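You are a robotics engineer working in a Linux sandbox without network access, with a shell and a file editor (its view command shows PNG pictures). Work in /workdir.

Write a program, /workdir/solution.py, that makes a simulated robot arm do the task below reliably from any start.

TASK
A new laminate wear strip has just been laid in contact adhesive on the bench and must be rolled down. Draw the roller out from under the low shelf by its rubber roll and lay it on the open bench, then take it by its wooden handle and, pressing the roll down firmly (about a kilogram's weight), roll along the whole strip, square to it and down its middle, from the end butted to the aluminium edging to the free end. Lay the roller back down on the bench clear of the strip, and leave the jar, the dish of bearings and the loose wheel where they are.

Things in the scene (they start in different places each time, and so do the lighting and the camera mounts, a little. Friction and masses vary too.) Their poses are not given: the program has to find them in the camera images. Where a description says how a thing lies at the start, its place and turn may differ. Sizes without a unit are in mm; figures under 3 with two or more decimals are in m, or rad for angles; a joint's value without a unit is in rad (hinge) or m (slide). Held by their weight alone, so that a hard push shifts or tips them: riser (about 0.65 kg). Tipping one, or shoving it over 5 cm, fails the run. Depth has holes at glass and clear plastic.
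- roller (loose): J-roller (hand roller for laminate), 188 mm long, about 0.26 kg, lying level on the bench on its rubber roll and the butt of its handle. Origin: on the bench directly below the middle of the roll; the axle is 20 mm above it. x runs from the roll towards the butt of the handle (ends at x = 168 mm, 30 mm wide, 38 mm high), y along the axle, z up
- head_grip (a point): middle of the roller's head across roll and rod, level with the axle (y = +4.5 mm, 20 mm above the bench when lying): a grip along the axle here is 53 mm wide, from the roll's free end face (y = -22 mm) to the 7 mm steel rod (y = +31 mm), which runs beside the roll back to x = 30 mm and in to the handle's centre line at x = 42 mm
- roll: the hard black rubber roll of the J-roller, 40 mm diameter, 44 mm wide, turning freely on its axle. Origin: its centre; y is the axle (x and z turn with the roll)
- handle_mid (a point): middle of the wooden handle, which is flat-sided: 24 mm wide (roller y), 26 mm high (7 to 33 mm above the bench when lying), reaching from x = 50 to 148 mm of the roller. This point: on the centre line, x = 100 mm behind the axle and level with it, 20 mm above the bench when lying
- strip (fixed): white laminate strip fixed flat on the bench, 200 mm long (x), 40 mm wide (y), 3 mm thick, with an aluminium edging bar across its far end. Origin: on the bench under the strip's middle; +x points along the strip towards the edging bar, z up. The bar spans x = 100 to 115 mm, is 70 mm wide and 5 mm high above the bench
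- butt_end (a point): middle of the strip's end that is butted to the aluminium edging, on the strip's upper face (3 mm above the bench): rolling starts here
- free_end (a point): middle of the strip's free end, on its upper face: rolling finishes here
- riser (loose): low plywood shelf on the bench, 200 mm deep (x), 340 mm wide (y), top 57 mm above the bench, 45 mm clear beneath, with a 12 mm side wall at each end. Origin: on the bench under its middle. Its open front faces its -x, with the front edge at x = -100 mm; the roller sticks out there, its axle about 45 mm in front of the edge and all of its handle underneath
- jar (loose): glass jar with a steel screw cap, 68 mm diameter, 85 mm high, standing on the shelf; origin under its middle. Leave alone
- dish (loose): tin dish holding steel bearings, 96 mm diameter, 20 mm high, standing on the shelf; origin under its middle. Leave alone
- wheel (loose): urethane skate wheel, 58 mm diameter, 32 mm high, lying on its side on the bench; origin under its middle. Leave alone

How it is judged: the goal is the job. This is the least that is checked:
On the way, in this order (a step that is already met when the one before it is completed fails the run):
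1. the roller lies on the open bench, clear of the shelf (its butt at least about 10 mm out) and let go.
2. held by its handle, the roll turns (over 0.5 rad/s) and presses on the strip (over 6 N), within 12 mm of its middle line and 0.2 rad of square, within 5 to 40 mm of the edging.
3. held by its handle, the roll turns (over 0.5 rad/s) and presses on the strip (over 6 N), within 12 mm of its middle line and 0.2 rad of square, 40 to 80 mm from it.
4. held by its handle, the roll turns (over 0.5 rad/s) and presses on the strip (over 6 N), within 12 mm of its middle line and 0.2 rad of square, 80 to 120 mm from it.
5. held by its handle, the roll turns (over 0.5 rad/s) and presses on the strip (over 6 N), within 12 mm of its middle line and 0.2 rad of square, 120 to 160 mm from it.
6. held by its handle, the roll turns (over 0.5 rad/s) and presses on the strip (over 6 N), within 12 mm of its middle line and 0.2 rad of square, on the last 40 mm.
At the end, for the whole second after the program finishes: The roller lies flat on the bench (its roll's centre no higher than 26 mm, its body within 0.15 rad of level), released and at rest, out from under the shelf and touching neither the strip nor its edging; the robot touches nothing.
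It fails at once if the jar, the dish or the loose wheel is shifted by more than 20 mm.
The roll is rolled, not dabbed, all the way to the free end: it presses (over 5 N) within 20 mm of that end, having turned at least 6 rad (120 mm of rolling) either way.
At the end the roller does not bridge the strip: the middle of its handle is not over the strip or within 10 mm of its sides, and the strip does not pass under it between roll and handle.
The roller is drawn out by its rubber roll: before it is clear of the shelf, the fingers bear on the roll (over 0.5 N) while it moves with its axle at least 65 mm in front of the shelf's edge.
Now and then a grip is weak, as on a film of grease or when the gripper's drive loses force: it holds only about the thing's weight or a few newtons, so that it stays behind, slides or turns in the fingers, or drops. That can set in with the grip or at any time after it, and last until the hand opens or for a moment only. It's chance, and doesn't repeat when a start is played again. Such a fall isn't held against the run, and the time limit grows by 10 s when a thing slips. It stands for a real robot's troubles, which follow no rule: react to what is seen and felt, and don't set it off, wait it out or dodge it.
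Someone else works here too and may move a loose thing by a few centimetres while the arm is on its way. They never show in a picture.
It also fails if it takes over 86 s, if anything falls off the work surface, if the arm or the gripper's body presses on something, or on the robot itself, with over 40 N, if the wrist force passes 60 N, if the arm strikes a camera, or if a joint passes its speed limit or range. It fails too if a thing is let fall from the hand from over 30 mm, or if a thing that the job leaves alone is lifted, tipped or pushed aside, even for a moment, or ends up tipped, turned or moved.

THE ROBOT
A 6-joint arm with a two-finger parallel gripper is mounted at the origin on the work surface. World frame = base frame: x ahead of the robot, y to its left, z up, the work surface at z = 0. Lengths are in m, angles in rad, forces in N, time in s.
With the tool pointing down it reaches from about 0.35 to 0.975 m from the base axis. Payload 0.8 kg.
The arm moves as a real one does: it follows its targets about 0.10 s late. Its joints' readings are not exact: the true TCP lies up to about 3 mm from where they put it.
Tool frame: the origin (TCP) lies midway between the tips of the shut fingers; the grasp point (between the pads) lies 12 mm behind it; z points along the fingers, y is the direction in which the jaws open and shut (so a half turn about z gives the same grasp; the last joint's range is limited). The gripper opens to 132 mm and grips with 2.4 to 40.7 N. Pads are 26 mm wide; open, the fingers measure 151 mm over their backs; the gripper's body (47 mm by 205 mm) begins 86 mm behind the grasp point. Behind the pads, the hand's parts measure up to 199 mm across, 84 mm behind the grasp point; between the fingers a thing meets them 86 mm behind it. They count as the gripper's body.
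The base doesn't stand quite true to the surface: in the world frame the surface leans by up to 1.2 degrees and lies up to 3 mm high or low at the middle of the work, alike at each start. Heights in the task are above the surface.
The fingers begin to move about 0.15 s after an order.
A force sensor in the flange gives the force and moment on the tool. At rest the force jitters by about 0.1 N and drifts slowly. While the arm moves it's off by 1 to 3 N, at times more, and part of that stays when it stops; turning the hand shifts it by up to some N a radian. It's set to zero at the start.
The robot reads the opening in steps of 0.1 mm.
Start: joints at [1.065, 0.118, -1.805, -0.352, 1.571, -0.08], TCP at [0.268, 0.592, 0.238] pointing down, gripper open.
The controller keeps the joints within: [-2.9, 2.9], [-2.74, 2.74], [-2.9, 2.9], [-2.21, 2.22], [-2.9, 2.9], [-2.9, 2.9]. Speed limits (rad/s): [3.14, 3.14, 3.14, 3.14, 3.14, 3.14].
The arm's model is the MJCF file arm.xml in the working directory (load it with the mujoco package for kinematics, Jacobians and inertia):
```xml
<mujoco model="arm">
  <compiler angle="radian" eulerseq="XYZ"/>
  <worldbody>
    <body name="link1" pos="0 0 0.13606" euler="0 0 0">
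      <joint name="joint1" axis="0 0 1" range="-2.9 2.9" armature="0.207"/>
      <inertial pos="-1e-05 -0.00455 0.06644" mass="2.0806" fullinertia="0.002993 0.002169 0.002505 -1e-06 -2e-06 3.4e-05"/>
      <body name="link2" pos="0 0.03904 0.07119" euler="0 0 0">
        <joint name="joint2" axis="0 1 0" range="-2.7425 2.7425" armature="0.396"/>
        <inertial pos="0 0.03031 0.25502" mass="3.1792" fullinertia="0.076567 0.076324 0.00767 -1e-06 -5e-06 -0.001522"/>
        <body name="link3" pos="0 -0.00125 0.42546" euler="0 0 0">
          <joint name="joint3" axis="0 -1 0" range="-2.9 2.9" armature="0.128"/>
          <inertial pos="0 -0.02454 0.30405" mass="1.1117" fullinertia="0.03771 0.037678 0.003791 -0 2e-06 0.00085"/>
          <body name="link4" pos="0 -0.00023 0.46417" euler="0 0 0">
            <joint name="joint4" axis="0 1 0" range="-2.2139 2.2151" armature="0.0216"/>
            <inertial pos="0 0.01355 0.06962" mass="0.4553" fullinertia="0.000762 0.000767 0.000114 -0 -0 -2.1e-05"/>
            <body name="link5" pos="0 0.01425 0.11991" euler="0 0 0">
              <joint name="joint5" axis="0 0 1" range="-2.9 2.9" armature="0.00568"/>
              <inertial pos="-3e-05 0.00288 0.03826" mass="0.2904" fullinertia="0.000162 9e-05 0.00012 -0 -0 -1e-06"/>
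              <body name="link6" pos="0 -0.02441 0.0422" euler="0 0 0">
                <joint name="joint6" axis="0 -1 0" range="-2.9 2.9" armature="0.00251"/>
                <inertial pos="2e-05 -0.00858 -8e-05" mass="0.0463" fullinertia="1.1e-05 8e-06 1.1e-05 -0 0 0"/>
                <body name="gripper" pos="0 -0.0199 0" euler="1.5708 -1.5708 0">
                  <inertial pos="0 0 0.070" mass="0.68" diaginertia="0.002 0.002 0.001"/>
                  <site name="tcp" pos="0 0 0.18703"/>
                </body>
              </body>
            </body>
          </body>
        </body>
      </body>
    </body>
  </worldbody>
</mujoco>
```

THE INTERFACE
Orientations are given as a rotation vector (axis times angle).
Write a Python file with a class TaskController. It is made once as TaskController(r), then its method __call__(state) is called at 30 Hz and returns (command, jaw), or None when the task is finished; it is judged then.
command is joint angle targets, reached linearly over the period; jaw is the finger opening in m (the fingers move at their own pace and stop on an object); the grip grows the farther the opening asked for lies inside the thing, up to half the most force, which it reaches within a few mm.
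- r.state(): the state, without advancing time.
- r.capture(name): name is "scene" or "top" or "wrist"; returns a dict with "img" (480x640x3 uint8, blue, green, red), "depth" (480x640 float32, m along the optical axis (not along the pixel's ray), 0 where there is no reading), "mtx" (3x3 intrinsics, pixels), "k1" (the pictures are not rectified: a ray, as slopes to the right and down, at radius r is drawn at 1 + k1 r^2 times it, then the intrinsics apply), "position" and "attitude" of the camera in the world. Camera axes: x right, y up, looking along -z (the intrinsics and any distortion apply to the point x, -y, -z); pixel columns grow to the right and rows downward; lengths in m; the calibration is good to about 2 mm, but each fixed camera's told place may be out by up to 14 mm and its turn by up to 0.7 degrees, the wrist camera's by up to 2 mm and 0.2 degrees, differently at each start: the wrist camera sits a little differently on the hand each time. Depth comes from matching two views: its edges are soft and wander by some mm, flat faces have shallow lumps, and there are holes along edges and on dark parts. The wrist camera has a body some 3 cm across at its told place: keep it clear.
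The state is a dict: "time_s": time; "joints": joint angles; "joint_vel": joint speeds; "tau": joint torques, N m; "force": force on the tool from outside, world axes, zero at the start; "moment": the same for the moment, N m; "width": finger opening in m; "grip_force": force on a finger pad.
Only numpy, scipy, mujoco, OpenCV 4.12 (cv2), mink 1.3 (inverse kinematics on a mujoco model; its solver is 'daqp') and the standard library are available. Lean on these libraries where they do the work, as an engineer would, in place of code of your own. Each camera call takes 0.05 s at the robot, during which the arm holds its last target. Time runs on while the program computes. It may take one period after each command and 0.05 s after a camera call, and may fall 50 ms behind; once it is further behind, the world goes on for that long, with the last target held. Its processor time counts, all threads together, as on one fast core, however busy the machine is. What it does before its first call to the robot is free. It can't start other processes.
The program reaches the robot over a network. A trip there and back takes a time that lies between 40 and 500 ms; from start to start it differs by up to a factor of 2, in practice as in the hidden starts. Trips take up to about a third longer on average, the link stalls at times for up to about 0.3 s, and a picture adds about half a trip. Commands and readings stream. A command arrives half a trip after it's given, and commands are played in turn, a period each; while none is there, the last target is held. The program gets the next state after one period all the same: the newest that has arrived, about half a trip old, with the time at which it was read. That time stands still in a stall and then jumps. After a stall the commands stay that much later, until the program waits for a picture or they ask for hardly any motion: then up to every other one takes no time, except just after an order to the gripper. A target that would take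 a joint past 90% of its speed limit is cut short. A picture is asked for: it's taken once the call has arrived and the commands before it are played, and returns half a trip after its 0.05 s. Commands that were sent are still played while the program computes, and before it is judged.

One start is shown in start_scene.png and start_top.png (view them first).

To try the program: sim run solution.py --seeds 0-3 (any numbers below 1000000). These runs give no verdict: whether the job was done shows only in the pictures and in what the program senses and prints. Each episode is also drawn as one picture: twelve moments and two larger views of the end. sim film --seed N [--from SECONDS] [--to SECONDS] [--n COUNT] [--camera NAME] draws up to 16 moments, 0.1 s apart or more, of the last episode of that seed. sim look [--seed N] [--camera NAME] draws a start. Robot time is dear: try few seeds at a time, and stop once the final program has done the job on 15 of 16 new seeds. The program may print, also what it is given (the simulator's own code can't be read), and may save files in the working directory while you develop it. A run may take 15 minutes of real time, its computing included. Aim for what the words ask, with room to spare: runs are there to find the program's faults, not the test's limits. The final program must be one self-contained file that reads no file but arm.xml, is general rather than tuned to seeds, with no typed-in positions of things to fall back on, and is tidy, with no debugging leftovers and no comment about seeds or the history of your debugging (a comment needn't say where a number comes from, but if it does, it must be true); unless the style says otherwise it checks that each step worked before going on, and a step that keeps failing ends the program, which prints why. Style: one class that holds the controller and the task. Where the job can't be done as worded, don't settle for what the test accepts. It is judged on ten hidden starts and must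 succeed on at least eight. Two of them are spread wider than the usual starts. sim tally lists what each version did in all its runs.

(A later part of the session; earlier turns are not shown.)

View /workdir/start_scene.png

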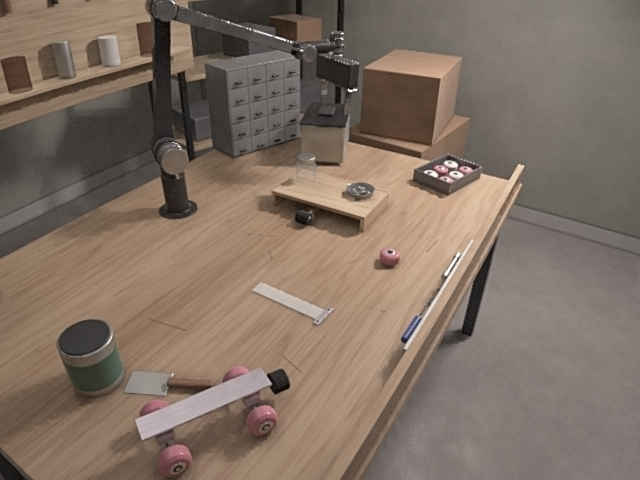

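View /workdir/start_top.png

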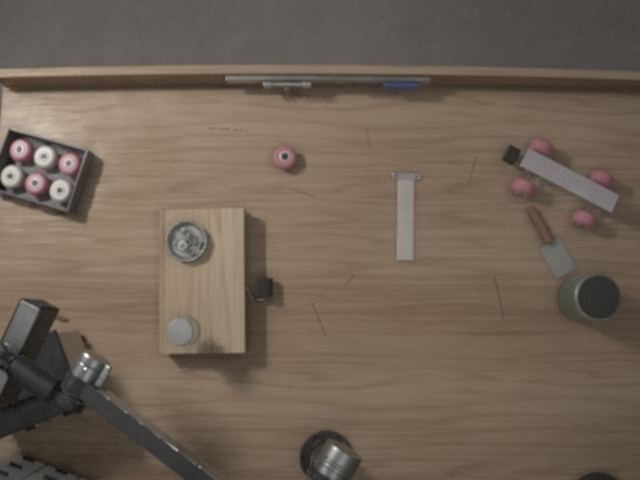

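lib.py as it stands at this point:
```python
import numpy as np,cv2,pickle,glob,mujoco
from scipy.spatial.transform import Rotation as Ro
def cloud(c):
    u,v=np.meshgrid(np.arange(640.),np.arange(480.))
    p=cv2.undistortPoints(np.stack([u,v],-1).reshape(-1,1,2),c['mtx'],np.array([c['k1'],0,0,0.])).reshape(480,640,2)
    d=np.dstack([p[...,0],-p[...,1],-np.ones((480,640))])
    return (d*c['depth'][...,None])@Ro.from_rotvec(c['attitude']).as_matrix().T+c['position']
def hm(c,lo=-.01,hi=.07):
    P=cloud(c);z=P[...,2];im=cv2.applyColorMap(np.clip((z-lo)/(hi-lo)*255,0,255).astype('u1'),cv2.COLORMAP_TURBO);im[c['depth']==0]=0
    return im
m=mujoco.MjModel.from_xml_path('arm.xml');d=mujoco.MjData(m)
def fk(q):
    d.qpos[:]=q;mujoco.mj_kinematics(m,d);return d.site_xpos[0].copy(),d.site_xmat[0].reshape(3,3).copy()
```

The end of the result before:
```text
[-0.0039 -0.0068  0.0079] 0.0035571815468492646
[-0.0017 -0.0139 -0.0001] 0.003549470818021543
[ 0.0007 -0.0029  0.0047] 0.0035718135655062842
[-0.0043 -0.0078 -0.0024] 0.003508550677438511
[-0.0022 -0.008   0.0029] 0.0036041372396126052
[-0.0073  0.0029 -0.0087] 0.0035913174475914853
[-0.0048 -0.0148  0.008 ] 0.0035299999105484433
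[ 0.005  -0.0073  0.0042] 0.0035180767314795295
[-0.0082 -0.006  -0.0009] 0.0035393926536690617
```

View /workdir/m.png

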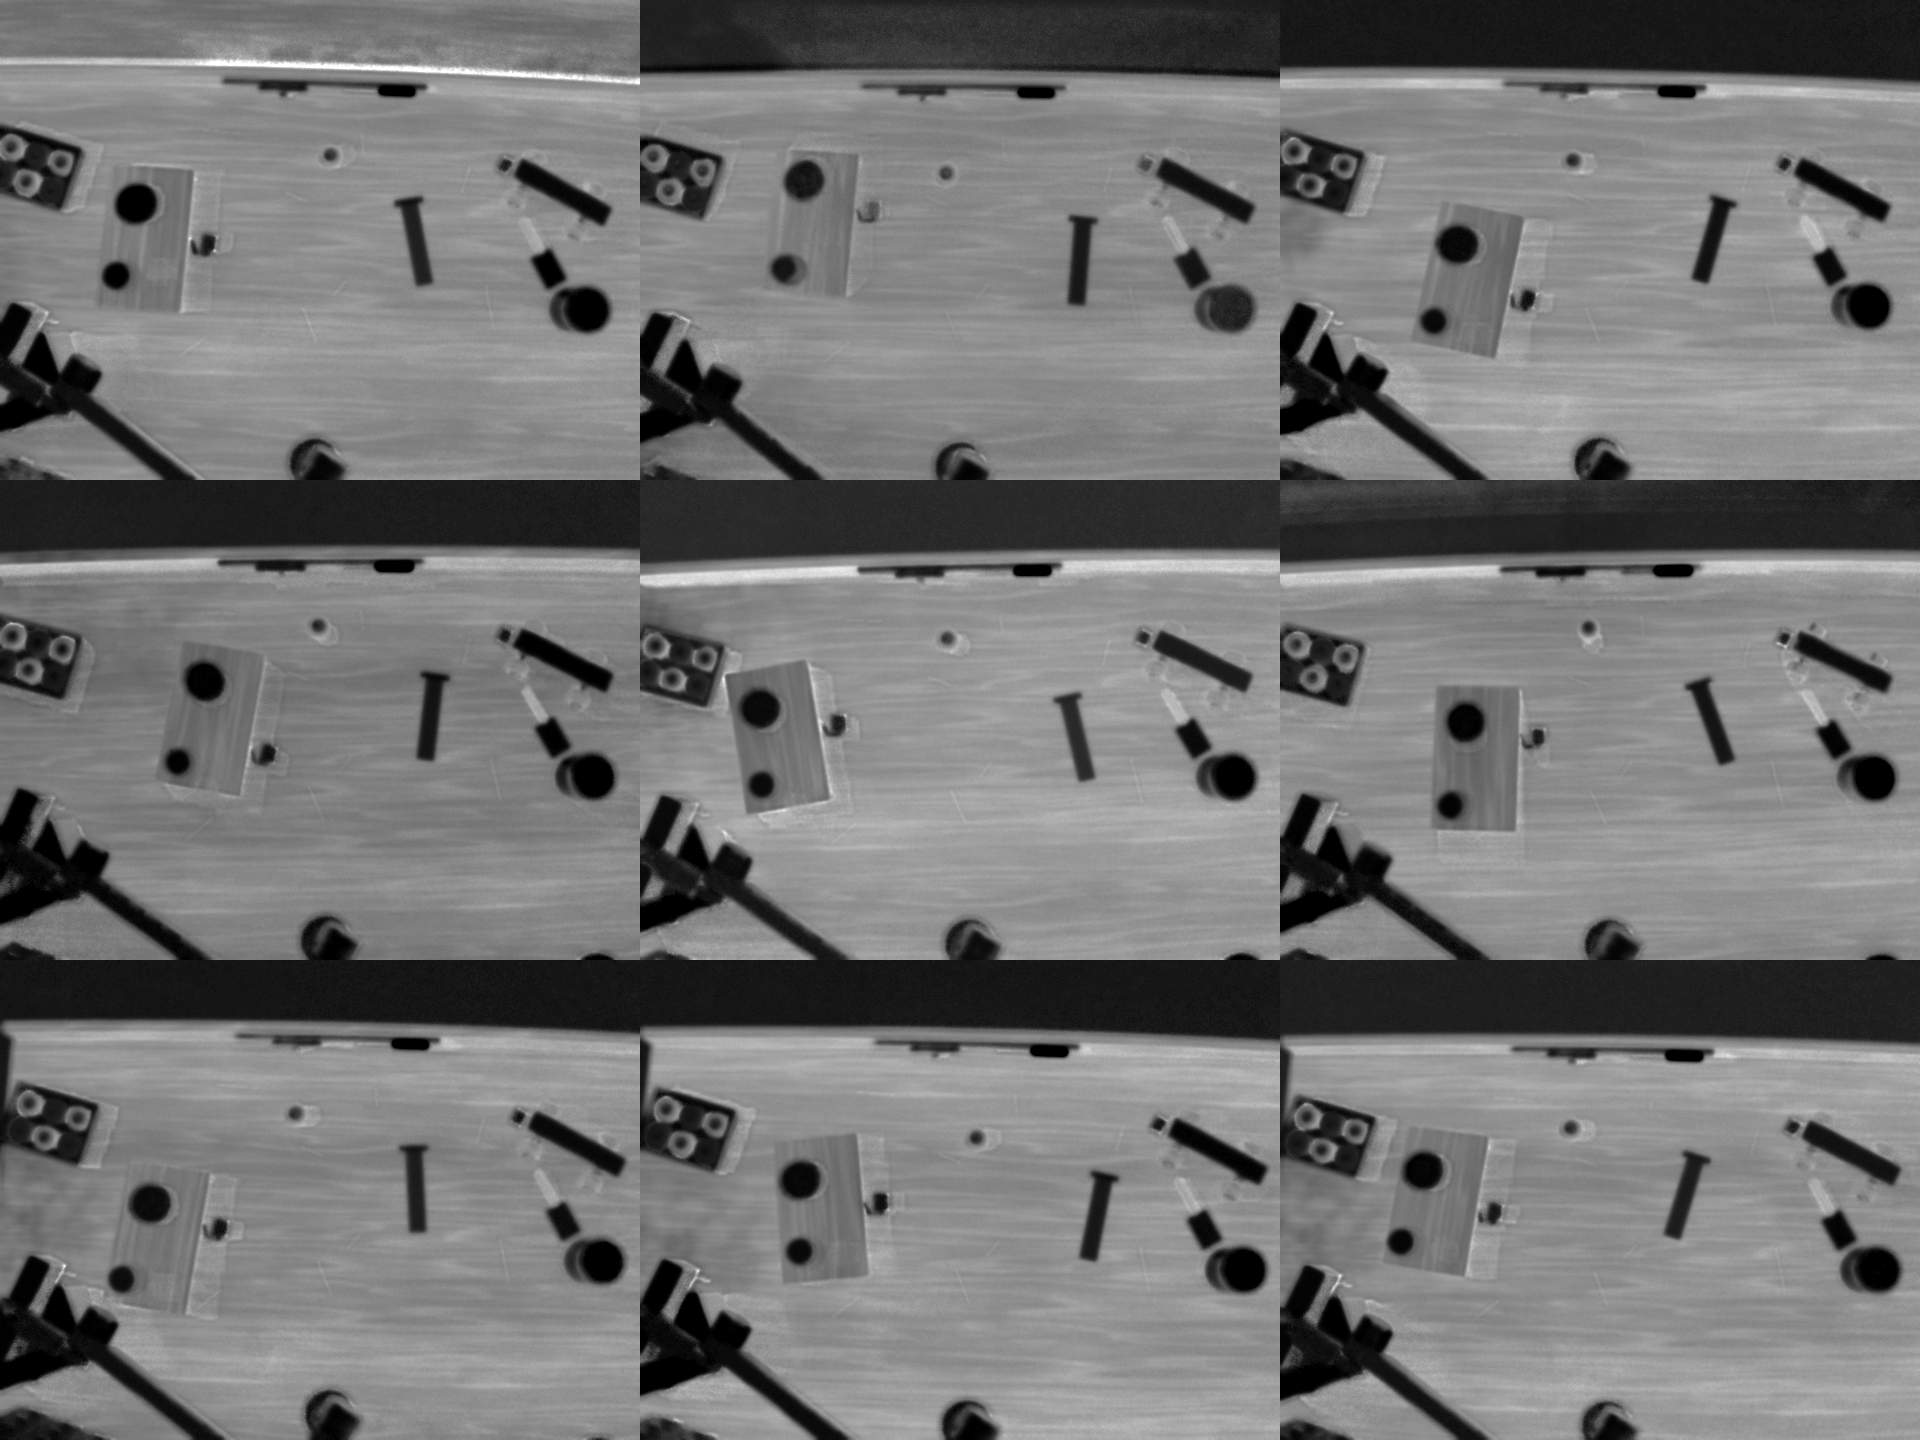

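```bash
cd /workdir; cat > base.py <<'E'
import cv2, mink, mujoco, pickle
import numpy as np
from scipy.spatial.transform import Rotation, Slerp
DT=1/30
class TaskController:
    def __init__(self,r):
        self.r=r
        self.model=mujoco.MjModel.from_xml_path('arm.xml')
        self.conf=mink.Configuration(self.model)
        self.tcp=mink.FrameTask('tcp','site',1.0,0.3)
        self.limits=[mink.ConfigurationLimit(self.model)]
        self.rays={}
        self.s=r.state(); self.q=np.array(self.s['joints']); self.jaw=.132
        self.p,self.R=self.fk(self.q)
        self.log=[];self.pics=[]
        self.job=self.task()
    def __call__(self,s):
        self.s=s
        try: next(self.job)
        except StopIteration:
            pickle.dump((self.log,self.pics),open('data/exp_%d.pkl'%int(self.pics[0]['position'][0]*1e7%1e5),'wb')); return None
        self.log.append(dict(s,q=self.q.copy(),jaw=self.jaw,tag=getattr(self,'tag','')))
        return self.q,self.jaw
    def fk(self,q):
        self.conf.update(q);T=self.conf.get_transform_frame_to_world('tcp','site')
        return T.translation(),T.rotation().as_matrix()
    def ik(self,p,R,q,n=4):
        self.conf.update(q)
        self.tcp.set_target(mink.SE3.from_rotation_and_translation(mink.SO3.from_matrix(R),p))
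        for _ in range(n):
            self.conf.integrate_inplace(mink.solve_ik(self.conf,[self.tcp],1.,'daqp',damping=1e-6,limits=self.limits),1.)
            if np.abs(self.tcp.compute_error(self.conf)).max()<2e-5:break
        return self.conf.q.copy()
    def move(self,p,R,T):
        p0=self.p;sl=Slerp([0,1],Rotation.from_matrix([self.R,R]));n=max(1,round(T/DT))
        for i in range(1,n+1):
            u=i/n;u=u**3*(10-15*u+6*u*u)
            self.p,self.R=p0+(p-p0)*u,sl(min(u,1)).as_matrix()
            self.q=self.ik(self.p,self.R,self.q);yield
    def wait(self,T):
        for _ in range(round(T/DT)):yield
    def look(self,name):
        c=self.r.capture(name);self.pics.append(dict(c,name=name,q=self.r.state()['joints']))
        if name not in self.rays:
            uv=np.mgrid[:480,:640][::-1].reshape(2,-1).T.astype('f4')
            xy=cv2.undistortPoints(uv[:,None],c['mtx'],np.array([c['k1'],0,0,0.])).reshape(480,640,2)
            self.rays[name]=np.dstack([xy[...,0],-xy[...,1],-np.ones((480,640),'f4')])
        ray=self.rays[name]@Rotation.from_rotvec(c['attitude']).as_matrix().T
        P=ray*c['depth'][...,None]+c['position'];ok=c['depth']>0
        Q=P[::5,::5][(ok&(abs(P[...,2])<.03)&(np.hypot(P[...,0]-.5,P[...,1])<.5))[::5,::5]];A=np.c_[Q[:,:2],np.ones(len(Q))]
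        e=Q[:,2]-np.median(Q[:,2])
        for t in (.015,.008,.006):
            k=abs(e)<t;pl=np.linalg.lstsq(A[k],Q[k,2],rcond=None)[0];e=Q[:,2]-A@pl
        H=np.where(ok,P[...,2]-P[...,:2]@pl[:2]-pl[2],np.nan)
        print(name,pl)
        return c,P,H,pl
    def blobs(self,m,P,n=30):
        N,lab,st,_=cv2.connectedComponentsWithStats(m.astype('u1'))
        for i in range(1,N):
            if st[i,4]>n:
                xy=P[lab==i][:,:2].astype('f4');c,(a,b),t=cv2.minAreaRect(xy);t=np.radians(t)
                if a<b:a,b,t=b,a,t+np.pi/2
                yield np.array(c),a,b,t,xy
    def tool(self,yaw,tilt=0):
        return Rotation.from_euler('ZY',[yaw,-tilt]).as_matrix()@np.diag([1,-1,-1])
    def survey(self):
        c,P,H,pl=self.look('top')
        sh=min(self.blobs(cv2.morphologyEx(((H>.044)&(H<.09)).astype('u1'),cv2.MORPH_OPEN,np.ones((5,5))),P),key=lambda b:abs(b[1]-.34)+abs(b[2]-.2))
        im=cv2.GaussianBlur(c['img'],(0,0),1).astype('f4');s=(im[...,2]-im[...,0])/(im.mean(-1)+1)
        m=(s<.6*np.median(s[abs(H)<.006]))&(abs(H)<.018)
        st=min(self.blobs(m,P),key=lambda b:abs(b[1]-.215)+abs(b[2]-.07))
        ro=min(self.blobs((im.mean(-1)<.45*np.median(im.mean(-1)))&(H>.015)&(H<.05),P),key=lambda b:np.linalg.norm(b[0]-sh[0]))
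        print(sh[:4],st[:4],ro[:4]);return sh,st,ro
    def task(self):
        sh,st,ro=self.survey()
        a=sh[3]+np.pi/2;u=np.array([np.cos(a),np.sin(a)])
        if u@(ro[0]-sh[0])<0:u=-u
        yaw=np.arctan2(u[1],u[0])
        yield from self.move(self.p+[0,0,.03],self.R,.5)
        v=np.array([np.cos(st[3]),np.sin(st[3])]);v*=np.sign(v[0])
        yield from self.move(np.r_[st[0]-v*.06,.2],self.tool(np.arctan2(v[1],v[0])),3)
        yield from self.wait(1);self.look('wrist')
        yield from self.move(np.r_[st[0]-v*.06,.13],self.R,1)
        yield from self.wait(1);self.look('wrist')
        yield from self.move(np.r_[ro[0],.14],self.tool(yaw),2)
        yield from self.wait(1);self.look('wrist')
        yield from self.move(np.r_[ro[0],.075],self.tool(yaw),1)
        yield from self.wait(1);self.look('wrist')
        self.jaw=0
        yield from self.move(np.r_[ro[0]+u*.12,.03],self.tool(yaw),1.5)
        yield from self.wait(1);self.look('wrist')
        f0=self.s['force'][2];self.tag='touch'
        while self.s['force'][2]-f0<12 and self.p[2]>-.02:
            self.p=self.p-[0,0,.01*DT];self.q=self.ik(self.p,self.R,self.q);yield
        self.tag='hold'
        yield from self.wait(2)
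        self.tag='up'
        yield from self.move(self.p+[0,0,.03],self.R,2)
E
sim run base.py --seeds 1; ls data pics
```

```text
seed 1: ran (23.38 s, 0.08 s of it while the program computed)
  peaks (forces smoothed over 0.04 s; joint_speed as a share of its limit): {'wrist_N': 27.29, 'joint_speed': 0.84}
  printed:
    top [-0.00698116  0.00295723 -0.00884873]
    (array([0.44037443, 0.3342694 ]), 0.3341532051563263, 0.2063470482826233, np.float64(3.100839497850801)) (array([ 0.52082735, -0.23991305]), 0.21750284731388092, 0.06317166239023209, np.float64(0.2740537404628241)) (array([0.49020433, 0.18294944]), 0.04434090480208397, 0.03294271230697632, np.float64(3.1246070121572678))
    wrist [-0.00256568 -0.00570595  0.00585857]
    wrist [-0.00215501 -0.00619434  0.005247  ]
    wrist [-0.00333191 -0.00290797  0.00483354]
    wrist [-0.00353239 -0.00233061  0.00448134]
    wrist [-0.00303047 -0.00365149  0.00459009]
seed 1 drawn, picture: /workdir/pics/film_10_1.png
1 run
data:
exp_59935.pkl
start_19345.pkl
start_37210.pkl
start_44988.pkl
start_557.pkl
start_56161.pkl
start_59935.pkl
start_65943.pkl
start_7171.pkl
start_86898.pkl

pics:
film_10_1.png
look_1.png
look_10.png
look_2.png
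look_3.png
look_4.png
look_5.png
look_6.png
look_7.png
look_8.png
look_9.png
```

```bash
cd /workdir; cat > t2.py <<'E'
from lib import *
np.set_printoptions(precision=4,suppress=True,linewidth=200)
log,pics=pickle.load(open('data/exp_59935.pkl','rb'))
cv2.imwrite('m.png',np.vstack([np.hstack([c['img'],hm(c)]) for c in pics[1:5]]))
for c in pics[1:]:
  p,R=fk(c['q']);print(R.T@(c['position']-p),(R.T@Ro.from_rotvec(c['attitude']).as_matrix()).ravel())
for i,s in enumerate(log):
  if i%(10 if not s['tag'] else 4)==0:
    a,Ra=fk(s['q']);b,Rb=fk(s['joints']);print(round(s['time_s'],2),s['tag'],a,(b-a)*1e3,(s['joints']-s['q'])*1e3,s['force'].round(1),s['moment'].round(2),round(s['width'],4))
E
python t2.py
```

View /workdir/m.png

View /workdir/pics/film_10_1.png

```text
[ 0.0751 -0.0205 -0.1668] [-0.0012  0.9657  0.2597  1.      0.0013 -0.     -0.0004  0.2597 -0.9657]
[ 0.0751 -0.0206 -0.1668] [-0.0012  0.9658  0.2594  1.      0.0012  0.0001 -0.0002  0.2594 -0.9658]
[ 0.0751 -0.0205 -0.1668] [-0.0012  0.9657  0.2595  1.      0.0012  0.     -0.0003  0.2595 -0.9657]
[ 0.0751 -0.0205 -0.1668] [-0.0012  0.9657  0.2596  1.      0.0012  0.     -0.0003  0.2596 -0.9657]
[ 0.0751 -0.0205 -0.1668] [-0.0012  0.9657  0.2596  1.      0.0013  0.     -0.0003  0.2596 -0.9657]
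0.0  [0.2655 0.5894 0.2307] [ 0.      0.     -0.0802] [ 0.      0.0684 -0.108  -0.1763 -0.      0.    ] [0. 0. 0.] [0.01 0.01 0.  ] 0.1323
0.53  [0.2655 0.5893 0.2569] [ -1.3194  -2.1327 -26.4539] [  0.053   21.9627 -29.7928 -34.6984   0.3921   0.0011] [ 0.2  1.1 -0.3] [ 0.03 -0.01 -0.01] 0.132
0.84  [0.266  0.5871 0.2604] [-0.2771  2.8249  0.0487] [ 2.5236  5.6421  6.3106  0.7067 -0.0611  0.0822] [0.3 0.5 0.6] [ 0.01 -0.01 -0.  ] 0.132
1.19  [0.2739 0.5536 0.258 ] [-9.9546 29.7195  6.6699] [34.8184 44.8603 60.3401  9.5744  7.4416  2.7688] [-1.2  1.1 -0.1] [0.06 0.09 0.  ] 0.132
1.52  [0.2949 0.4636 0.2516] [-15.2314  61.6415   6.1594] [ 82.8916 105.2567 111.9904   6.2795   4.1756  18.7815] [0.1 1.  0.4] [0.03 0.01 0.02] 0.132
1.86  [0.3282 0.321  0.2414] [-21.9872  98.1497  10.0898] [177.6765 151.5781 133.2285 -21.8306   1.8673  75.4681] [-1.1  1.2  3.4] [ 0.02 -0.    0.01] 0.132
2.19  [0.3684 0.149  0.229 ] [-25.3569 114.5105  12.2217] [279.027   95.7379  78.7606 -22.45     3.8524 159.5436] [ 0.1  2.2 -1. ] [0.   0.03 0.01] 0.132
2.52  [ 0.4078 -0.0196  0.217 ] [-24.001  108.2782  11.4328] [270.5769 -59.099   -7.2575  47.4152  -0.0575 157.4387] [-3.4  1.   1.6] [-0.02  0.01  0.02] 0.132
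2.86  [ 0.439  -0.1531  0.2074] [-24.3241  78.1898   3.3261] [ 148.6454 -130.9595  -74.7563   60.3209   -5.913    78.6356] [-3.1 -0.1 -1.2] [0.   0.04 0.  ] 0.132
3.18  [ 0.4572 -0.2313  0.2018] [-18.199   42.2022   1.9988] [ 60.8176 -93.0179 -66.928   28.4588 -13.3125  26.9446] [-4.8 -1.  -0.3] [-0.07  0.03  0.  ] 0.132
3.52  [ 0.4629 -0.2555  0.2   ] [-8.1523  8.7234  0.337 ] [  7.8291 -28.7841 -23.4429   6.1385  -6.3167   5.9782] [-6.  -0.4  0. ] [-0.03  0.03 -0.  ] 0.132
3.85  [ 0.4631 -0.2562  0.2   ] [-0.8057 -0.123  -0.1739] [-0.7746 -1.2325 -1.324   0.3216 -0.6525  0.5403] [-5.1  0.2 -0.6] [-0.01  0.04 -0.  ] 0.132
4.17  [ 0.4631 -0.2562  0.2   ] [-0.3419 -0.4149 -0.0802] [-0.7959 -0.0525 -0.1655  0.0713 -0.5037  0.1291] [-5.3 -0.2 -0.3] [-0.01  0.04 -0.  ] 0.132
4.53  [ 0.4631 -0.2562  0.2   ] [-0.2113 -0.3628 -0.0235] [-0.7869  0.0267 -0.0124  0.0142 -0.0182  0.0301] [-5.1 -0.1 -0.4] [-0.01  0.05 -0.  ] 0.132
4.98  [ 0.4631 -0.2561  0.1959] [-0.1829 -0.3379  4.0395] [-0.7589 -4.8514  5.4327 10.314   0.0764  0.0058] [-5.8 -1.   0.1] [-0.01  0.04 -0.01] 0.132
5.33  [ 0.463  -0.2561  0.1606] [ 4.2888 -2.8168 30.768 ] [  0.1718 -34.0985  39.8345  60.9901   0.0976   0.0092] [-5.6 -1.   1.7] [-0.02  0.01 -0.01] 0.132
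5.67  [ 0.4631 -0.2562  0.1313] [ 1.4978 -0.9539 15.2463] [  0.19   -21.6878  18.0726  37.2656  -0.156    0.0024] [-4.7 -1.4  0.1] [-0.02  0.02 -0.02] 0.132
6.0  [ 0.4631 -0.2562  0.13  ] [ 0.5188 -0.2587  0.6674] [ 0.1859 -0.0639  1.2194  0.1455 -0.0718  0.0173] [-6.  -0.9  0.5] [-0.03  0.03 -0.01] 0.132
6.33  [ 0.4631 -0.2562  0.13  ] [0.2543 0.009  0.2456] [ 0.2331 -0.0866  0.2831 -0.2918  0.1248  0.0082] [-5.8 -0.   0.1] [-0.01  0.03 -0.01] 0.132
6.67  [ 0.4631 -0.2562  0.13  ] [0.1132 0.0276 0.1081] [ 0.1935 -0.0867  0.0306 -0.283  -0.0648  0.0137] [-5.4 -0.7  0.8] [-0.01  0.04 -0.02] 0.132
7.15  [ 0.4633 -0.2524  0.1301] [-0.1139 -3.7039  0.0058] [ -5.9317   3.9493   3.663   -0.6697  -0.0072 -22.2702] [-4.9 -0.6  0.5] [-0.    0.02 -0.01] 0.132
7.49  [ 0.4664 -0.2026  0.1312] [ -2.82   -36.8847  -4.1729] [ -63.8949   41.7446   29.919    -6.8968   -1.2034 -220.5751] [-5.1 -1.6  0.9] [-0.05  0.03 -0.01] 0.132
7.83  [ 0.4733 -0.0908  0.1338] [ -4.3931 -70.569   -4.5258] [-138.3985   46.4561   29.6552  -12.2587   -0.9727 -443.6447] [-8.5  1.7  2.2] [-0.04  0.04 -0.04] 0.132
8.15  [0.4816 0.0436 0.1368] [ -4.5286 -80.2968  -4.3749] [-168.3661   -4.4649  -13.4459   -5.0965    0.3314 -519.4905] [-8.2  0.9  0.2] [ 0.01  0.06 -0.09] 0.132
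8.49  [0.4879 0.1449 0.1391] [-10.0803 -43.1556  -7.1546] [ -91.527   -38.1326  -47.9474    0.0817   17.5171 -329.0129] [-8.7  7.8 -1.3] [ 0.17  0.07 -0.14] 0.132
8.82  [0.4901 0.1818 0.14  ] [-9.5567 -7.447  -6.7701] [-15.3888 -14.1736 -25.6204   0.9924  13.1491 -87.2745] [-8.7  6.7  0. ] [ 0.07  0.05 -0.17] 0.132
9.16  [0.4902 0.1829 0.14  ] [-4.7662  3.0103 -3.4639] [ 7.4333 -0.6824 -6.9238  0.2922  1.2259 -0.0392] [-8.5  7.9  0.6] [ 0.03  0.05 -0.18] 0.132
9.48  [0.4902 0.1829 0.14  ] [-0.8596  0.6309 -0.5224] [ 2.3989 -0.1159 -0.9724  0.3224 -1.8079  0.4906] [-8.6  8.4 -0.1] [ 0.05  0.04 -0.17] 0.132
9.82  [0.4902 0.1829 0.14  ] [ 0.0166 -0.284  -0.0843] [-0.3562  0.0149 -0.123   0.0576 -0.4035  0.4912] [-8.9  8.6  0.2] [ 0.04  0.04 -0.19] 0.132
10.31  [0.4902 0.1829 0.1362] [ 0.1202 -0.3031  3.7503] [-0.6039 -6.2969  3.881  10.1346 -0.0404  0.1822] [-8.9  8.5 -0. ] [ 0.04  0.05 -0.18] 0.132
10.64  [0.4902 0.1829 0.1034] [ 5.7378  1.0228 27.7447] [ -0.5853 -40.7858  29.8666  57.6864  -0.7217  -0.0544] [-8.3  7.6  0.8] [ 0.04  0.03 -0.18] 0.132
10.97  [0.4902 0.1829 0.0762] [ 2.1305  0.1586 13.4161] [ -0.6543 -24.1503  12.8605  34.6046  -0.2086   0.0053] [-7.9  8.2  1.3] [ 0.04  0.05 -0.18] 0.132
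11.31  [0.4902 0.1829 0.075 ] [ 0.8216 -0.1542  0.6762] [-0.6148 -0.0837  1.2892  0.022  -0.165  -0.0148] [-8.6  7.8  0.2] [ 0.03  0.06 -0.18] 0.132
11.64  [0.4902 0.1829 0.075 ] [ 0.3197 -0.226   0.2235] [-0.6153 -0.1008  0.2558 -0.2763  0.0883 -0.0153] [-8.   7.7  0.2] [ 0.02  0.06 -0.18] 0.132
11.97  [0.4902 0.1829 0.075 ] [ 0.1936 -0.2554  0.1086] [-0.6117 -0.1002  0.0229 -0.2785  0.0957 -0.0122] [-8.5  7.6  0. ] [ 0.04  0.06 -0.18] 0.132
12.46  [0.4901 0.1806 0.0741] [0.2761 2.0271 0.9577] [ 3.6115 -0.0114  2.6952  2.3196  0.0546  4.2253] [-8.5  7.4  0.4] [ 0.03  0.05 -0.18] 0.132
12.78  [0.489  0.1537 0.064 ] [ 0.0155 23.413   7.7045] [41.1488 -1.2056 22.3316 23.2601  7.3067 37.7355] [-9.   8.5  0.3] [ 0.06  0.04 -0.19] 0.0825
13.12  [0.4871 0.1058 0.046 ] [ 1.1103 29.5497 10.8743] [57.7141 -9.1018 25.5774 34.89    1.1719 57.3378] [-8.   9.4  1. ] [ 0.03  0.05 -0.19] 0.0122
13.46  [0.4856 0.07   0.0326] [ 1.0452 15.6733  6.7212] [ 33.8084 -10.2068  11.912   22.5004  -4.1547  37.1531] [-8.4  8.   0.4] [ 0.04  0.05 -0.18] 0.0004
13.79  [0.4853 0.063  0.03  ] [ 0.2326 -1.3666  0.5474] [ 0.1829 -1.0339  0.8819  2.1706 -6.314   3.389 ] [-7.9  8.1 -0.6] [-0.    0.05 -0.18] 0.0004
14.12  [0.4853 0.063  0.03  ] [ 0.2632 -1.8073  0.1337] [-1.8987 -0.1139  0.1187 -0.1471 -3.8409 -0.0854] [-8.3  8.7  0.2] [ 0.03  0.04 -0.19] 0.0004
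14.45  [0.4853 0.063  0.03  ] [ 0.2428 -1.5126  0.1301] [-1.3507 -0.0749  0.1648 -0.1173 -3.7185 -0.0832] [-9.2  8.6 -0.1] [ 0.04  0.05 -0.19] 0.0004
14.79 touch [0.4853 0.063  0.0297] [ 0.1639 -0.8736  0.4714] [ 0.0351 -0.9965  0.2961  0.904  -3.8654 -0.0872] [-8.3  8.3 -0.1] [ 0.05  0.05 -0.18] 0.0004
15.07 touch [0.4853 0.063  0.0283] [ 0.1935 -0.8087  1.7499] [ 0.232  -4.4183  0.8616  4.8336 -4.0023 -0.09  ] [-8.3  8.6  0.1] [ 0.04  0.04 -0.17] 0.0004
15.21 touch [0.4853 0.063  0.027 ] [-0.2137 -0.7505  1.5981] [ 0.1992 -4.8272  0.4841  5.9585 -3.6408 -0.0881] [-8.7  7.8 -0.4] [ 0.04  0.06 -0.18] 0.0004
15.34 touch [0.4853 0.063  0.0257] [-0.3476 -0.3983  1.5211] [ 0.1858 -4.8892  0.2489  5.9702 -2.0772 -0.0888] [-8.2  8.1 -0.6] [ 0.03  0.05 -0.18] 0.0004
15.47 touch [0.4853 0.063  0.0243] [-0.1456 -0.1842  1.7492] [ 0.1901 -5.1233  0.5276  6.0152 -1.1813 -0.086 ] [-8.4  7.7  0.3] [ 0.04  0.05 -0.18] 0.0004
15.61 touch [0.4853 0.063  0.023 ] [-0.0651 -0.0616  1.8289] [ 0.197  -5.1956  0.6156  5.9725 -0.674  -0.0817] [-8.6  8.1 -0.1] [ 0.03  0.05 -0.18] 0.0004
15.74 touch [0.4853 0.063  0.0217] [-0.0661  0.0294  2.0941] [ 0.2148 -5.9482  0.6822  6.7684 -0.3182 -0.0905] [-8.9  8.6 -0.1] [ 0.03  0.06 -0.2 ] 0.0004
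15.87 touch [0.4853 0.063  0.0203] [0.0384 0.0373 2.3432] [ 0.2163 -6.4555  0.8597  7.2244 -0.2974 -0.09  ] [-9.1  7.8  0.1] [ 0.03  0.06 -0.19] 0.0004
16.01 touch [0.4853 0.063  0.019 ] [0.0014 0.0383 2.2325] [ 0.2105 -6.2427  0.7566  6.9849 -0.2773 -0.0864] [-9.   7.8  0.5] [ 0.02  0.06 -0.18] 0.0004
16.12 touch [0.4853 0.063  0.0177] [0.0066 0.1197 2.4043] [ 0.2085 -6.7329  0.803   7.5132  0.078  -0.0868] [-9.   7.9  0.3] [ 0.02  0.06 -0.18] 0.0004
16.27 touch [0.4853 0.063  0.0163] [0.013  0.1014 2.2399] [ 0.2029 -6.2817  0.7331  6.9791  0.01   -0.0854] [-8.6  8.5  0.4] [ 0.03  0.06 -0.18] 0.0004
16.4 touch [0.4853 0.063  0.015 ] [0.0113 0.1115 2.3229] [ 0.2087 -6.5402  0.735   7.241   0.0416 -0.0843] [-8.6  7.8  0.3] [ 0.03  0.06 -0.18] 0.0004
16.54 touch [0.4853 0.063  0.0137] [0.0136 0.1054 2.2404] [ 0.2082 -6.3239  0.6916  6.9792  0.0161 -0.0883] [-9.   8.2  0.7] [ 0.04  0.06 -0.18] 0.0004
16.66 touch [0.4853 0.063  0.0123] [0.0158 0.1141 2.409 ] [ 0.2114 -6.8199  0.7202  7.497   0.0468 -0.0866] [-8.8  8.6  0.5] [ 0.03  0.05 -0.19] 0.0004
16.81 touch [0.4853 0.063  0.011 ] [0.0153 0.1035 2.2417] [ 0.2044 -6.3667  0.6488  6.9747  0.0155 -0.0858] [-8.9  8.3  0.5] [ 0.03  0.06 -0.17] 0.0004
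16.94 touch [0.4853 0.063  0.0097] [0.0138 0.1029 2.2392] [ 0.2034 -6.3833  0.6252  6.9723  0.0155 -0.0844] [-8.7  8.2  0.8] [ 0.03  0.05 -0.19] 0.0004
17.07 touch [0.4853 0.063  0.0083] [0.0131 0.1066 2.239 ] [ 0.207  -6.404   0.6034  6.9734  0.0237 -0.088 ] [-8.5  7.8  0.1] [ 0.03  0.05 -0.19] 0.0004
17.21 touch [0.4853 0.063  0.007 ] [0.0136 0.1043 2.2396] [ 0.2033 -6.4257  0.5815  6.9719  0.0218 -0.0854] [-8.9  9.1  0.4] [ 0.04  0.05 -0.18] 0.0004
17.34 touch [0.4853 0.063  0.0057] [0.0154 0.1038 2.2406] [ 0.2016 -6.4451  0.5606  6.9652  0.0231 -0.0872] [-8.6  8.  -0.6] [ 0.04  0.05 -0.19] 0.0004
17.48 touch [0.4853 0.063  0.0043] [0.0176 0.1052 2.2434] [ 0.2044 -6.4688  0.5414  6.9639  0.0231 -0.0872] [-8.4  8.5  0.5] [ 0.02  0.06 -0.17] 0.0004
17.6 touch [0.4853 0.063  0.003 ] [0.0157 0.1077 2.3239] [ 0.2062 -6.7261  0.5359  7.2211  0.0301 -0.0888] [-8.3  8.3  0.7] [ 0.04  0.05 -0.18] 0.0004
17.74 touch [0.4853 0.063  0.0017] [0.0157 0.1218 2.3092] [ 0.2104 -6.7022  0.5071  7.1611  0.082  -0.087 ] [-8.5  9.2  0.1] [ 0.03  0.05 -0.18] 0.0004
17.87 touch [0.4853 0.063  0.0003] [0.0183 0.1144 2.4117] [ 0.2095 -7.0179  0.5097  7.478   0.0518 -0.0857] [-7.9  8.8  0.7] [ 0.03  0.06 -0.18] 0.0004
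18.01 hold [ 0.4853  0.063  -0.0007] [0.0695 0.1006 2.7339] [ 1.4893 -7.6925  0.0053  6.2431 -2.7057  0.3472] [-16.6   8.3  12. ] [-0.08  1.73 -0.21] 0.0004
18.13 hold [ 0.4853  0.063  -0.0007] [0.1272 0.1368 2.6676] [ 4.2765 -6.9938 -0.8441  2.465  -8.4221  0.2814] [-22.6   6.9  20.6] [-0.28  2.99 -0.23] 0.0004
18.27 hold [ 0.4853  0.063  -0.0007] [0.1417 0.1414 2.655 ] [ 4.8654 -6.803  -1.4561  0.4494 -9.6435  0.3305] [-23.8   6.1  22.7] [-0.32  3.33 -0.23] 0.0004
18.41 hold [ 0.4853  0.063  -0.0007] [0.1416 0.1421 2.6552] [ 4.8088 -6.8047 -1.5176  0.2968 -9.5215  0.3156] [-24.1   6.   22.9] [-0.31  3.35 -0.22] 0.0004
18.53 hold [ 0.4853  0.063  -0.0007] [0.1411 0.1412 2.6557] [ 4.8563 -6.8012 -1.5229  0.2718 -9.6254  0.3262] [-24.    6.3  23.1] [-0.32  3.33 -0.24] 0.0004
18.67 hold [ 0.4853  0.063  -0.0007] [0.1414 0.1403 2.6546] [ 4.8135 -6.8023 -1.5239  0.2779 -9.539   0.3237] [-24.2   6.   22.6] [-0.31  3.33 -0.22] 0.0004
18.81 hold [ 0.4853  0.063  -0.0007] [0.1403 0.1425 2.6545] [ 4.8473 -6.8003 -1.5227  0.2764 -9.6006  0.3272] [-23.9   6.2  22.6] [-0.31  3.32 -0.24] 0.0004
18.94 hold [ 0.4853  0.063  -0.0007] [0.1428 0.1442 2.6565] [ 4.8291 -6.8033 -1.5214  0.276  -9.5554  0.3238] [-24.1   6.   22.9] [-0.31  3.33 -0.24] 0.0004
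19.07 hold [ 0.4853  0.063  -0.0007] [0.1428 0.1408 2.657 ] [ 4.8416 -6.8033 -1.5215  0.2733 -9.5964  0.3216] [-23.9   6.1  23. ] [-0.32  3.33 -0.23] 0.0004
19.21 hold [ 0.4853  0.063  -0.0007] [0.1425 0.143  2.6569] [ 4.8314 -6.8047 -1.5222  0.276  -9.5652  0.3219] [-24.1   6.2  22.6] [-0.31  3.34 -0.24] 0.0004
19.34 hold [ 0.4853  0.063  -0.0007] [0.1439 0.1414 2.6582] [ 4.8374 -6.8053 -1.52    0.275  -9.585   0.3226] [-24.1   6.2  22.6] [-0.32  3.33 -0.22] 0.0004
19.48 hold [ 0.4853  0.063  -0.0007] [0.1423 0.1426 2.6571] [ 4.8342 -6.8056 -1.5225  0.2762 -9.5729  0.3251] [-23.8   6.4  22.7] [-0.31  3.33 -0.23] 0.0004
19.6 hold [ 0.4853  0.063  -0.0007] [0.1397 0.141  2.6559] [ 4.836  -6.8068 -1.5258  0.2792 -9.5835  0.3269] [-23.9   6.   23. ] [-0.32  3.35 -0.22] 0.0004
19.73 hold [ 0.4853  0.063  -0.0007] [0.1406 0.1419 2.6547] [ 4.8317 -6.802  -1.5223  0.2812 -9.5707  0.3239] [-24.1   6.   22.8] [-0.31  3.34 -0.23] 0.0004
19.87 hold [ 0.4853  0.063  -0.0007] [0.1409 0.1438 2.6552] [ 4.8405 -6.802  -1.5222  0.2782 -9.5808  0.3224] [-23.9   6.1  22.7] [-0.31  3.34 -0.24] 0.0004
20.01 up [ 0.4853  0.063  -0.0007] [0.1417 0.1442 2.6539] [ 4.8381 -6.7968 -1.5213  0.2731 -9.5739  0.3241] [-24.    6.3  22.6] [-0.32  3.35 -0.24] 0.0004
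20.14 up [ 0.4853  0.063  -0.0005] [0.1405 0.1439 2.5019] [ 4.8401 -6.3508 -1.55   -0.2003 -9.5796  0.3262] [-24.3   5.8  22.8] [-0.32  3.34 -0.24] 0.0004
20.27 up [0.4853 0.063  0.0001] [0.1442 0.1431 1.8601] [ 4.8369 -4.4528 -1.6614 -2.2188 -9.5767  0.3286] [-24.    6.3  22.9] [-0.3   3.33 -0.23] 0.0004
20.41 up [0.4853 0.063  0.0015] [0.1431 0.1427 0.5114] [ 4.8343 -0.4899 -1.9129 -6.4293 -9.5728  0.3232] [-23.8   5.9  22.7] [-0.3   3.33 -0.22] 0.0004
20.54 up [0.4853 0.063  0.0036] [ 0.1356  0.1415 -1.5865] [  4.8099   5.6185  -2.1395 -12.4048  -9.5258   0.3565] [-22.7   6.1  21.5] [-0.3   3.08 -0.22] 0.0004
20.68 up [0.4853 0.063  0.0064] [ 0.0771  0.1326 -4.3027] [  3.1704  13.1378  -1.8079 -17.453   -6.1062  -0.0589] [-13.3   6.6   9.6] [-0.17  1.12 -0.18] 0.0004
20.8 up [0.4853 0.063  0.0097] [-0.7274 -0.0421 -7.5374] [ -0.249   20.431   -2.149  -20.3233   0.4138  -4.1286] [-7.5  7.1  1. ] [ 0.03 -0.09 -0.16] 0.0004
20.94 up [0.4853 0.063  0.0134] [-2.8702  0.7753 -9.2235] [  0.689   21.0723  -4.3696 -17.5442   2.1964  -4.6711] [-8.5  8.4 -0.6] [ 0.03  0.05 -0.18] 0.0004
21.07 up [0.4853 0.063  0.0171] [-2.9552  0.5019 -8.8261] [  0.6115  19.5263  -5.5407 -18.5345   1.1858  -2.7878] [-8.6  7.8  0. ] [ 0.03  0.07 -0.17] 0.0004
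21.21 up [0.4853 0.063  0.0207] [-2.9342  0.4879 -7.7224] [  0.5879  16.1728  -6.3455 -17.5726   1.1726  -1.5486] [-8.1  8.  -0.3] [ 0.04  0.04 -0.17] 0.0004
21.34 up [0.4853 0.063  0.0238] [-3.0277  0.3388 -7.0216] [  0.5988  13.7886  -6.3723 -14.9812   0.5149  -0.8891] [-8.8  8.3 -0.6] [ 0.03  0.05 -0.2 ] 0.0004
21.48 up [0.4853 0.063  0.0262] [-1.0212  0.3311 -4.5653] [  0.5882  10.7235  -3.2316 -12.7068   0.2983  -0.5124] [-8.6  8.6  0.1] [ 0.04  0.05 -0.17] 0.0004
21.6 up [0.4853 0.063  0.028 ] [-0.6565  0.3142 -3.408 ] [ 0.5935  8.1712 -2.2475 -9.5841  0.1766 -0.3027] [-8.7  7.8 -0.3] [ 0.04  0.05 -0.17] 0.0004
21.74 up [0.4853 0.063  0.0289] [-0.2823  0.3011 -1.8899] [ 0.5914  4.6994 -1.1691 -5.6277  0.086  -0.1666] [-9.1  8.1 -0.3] [ 0.04  0.05 -0.17] 0.0004
21.86 up [0.4853 0.063  0.0293] [-0.1943  0.2991 -1.001 ] [ 0.5953  2.4279 -0.662  -2.9178  0.0601 -0.1064] [-8.6  8.8  0.3] [ 0.04  0.05 -0.16] 0.0004
```

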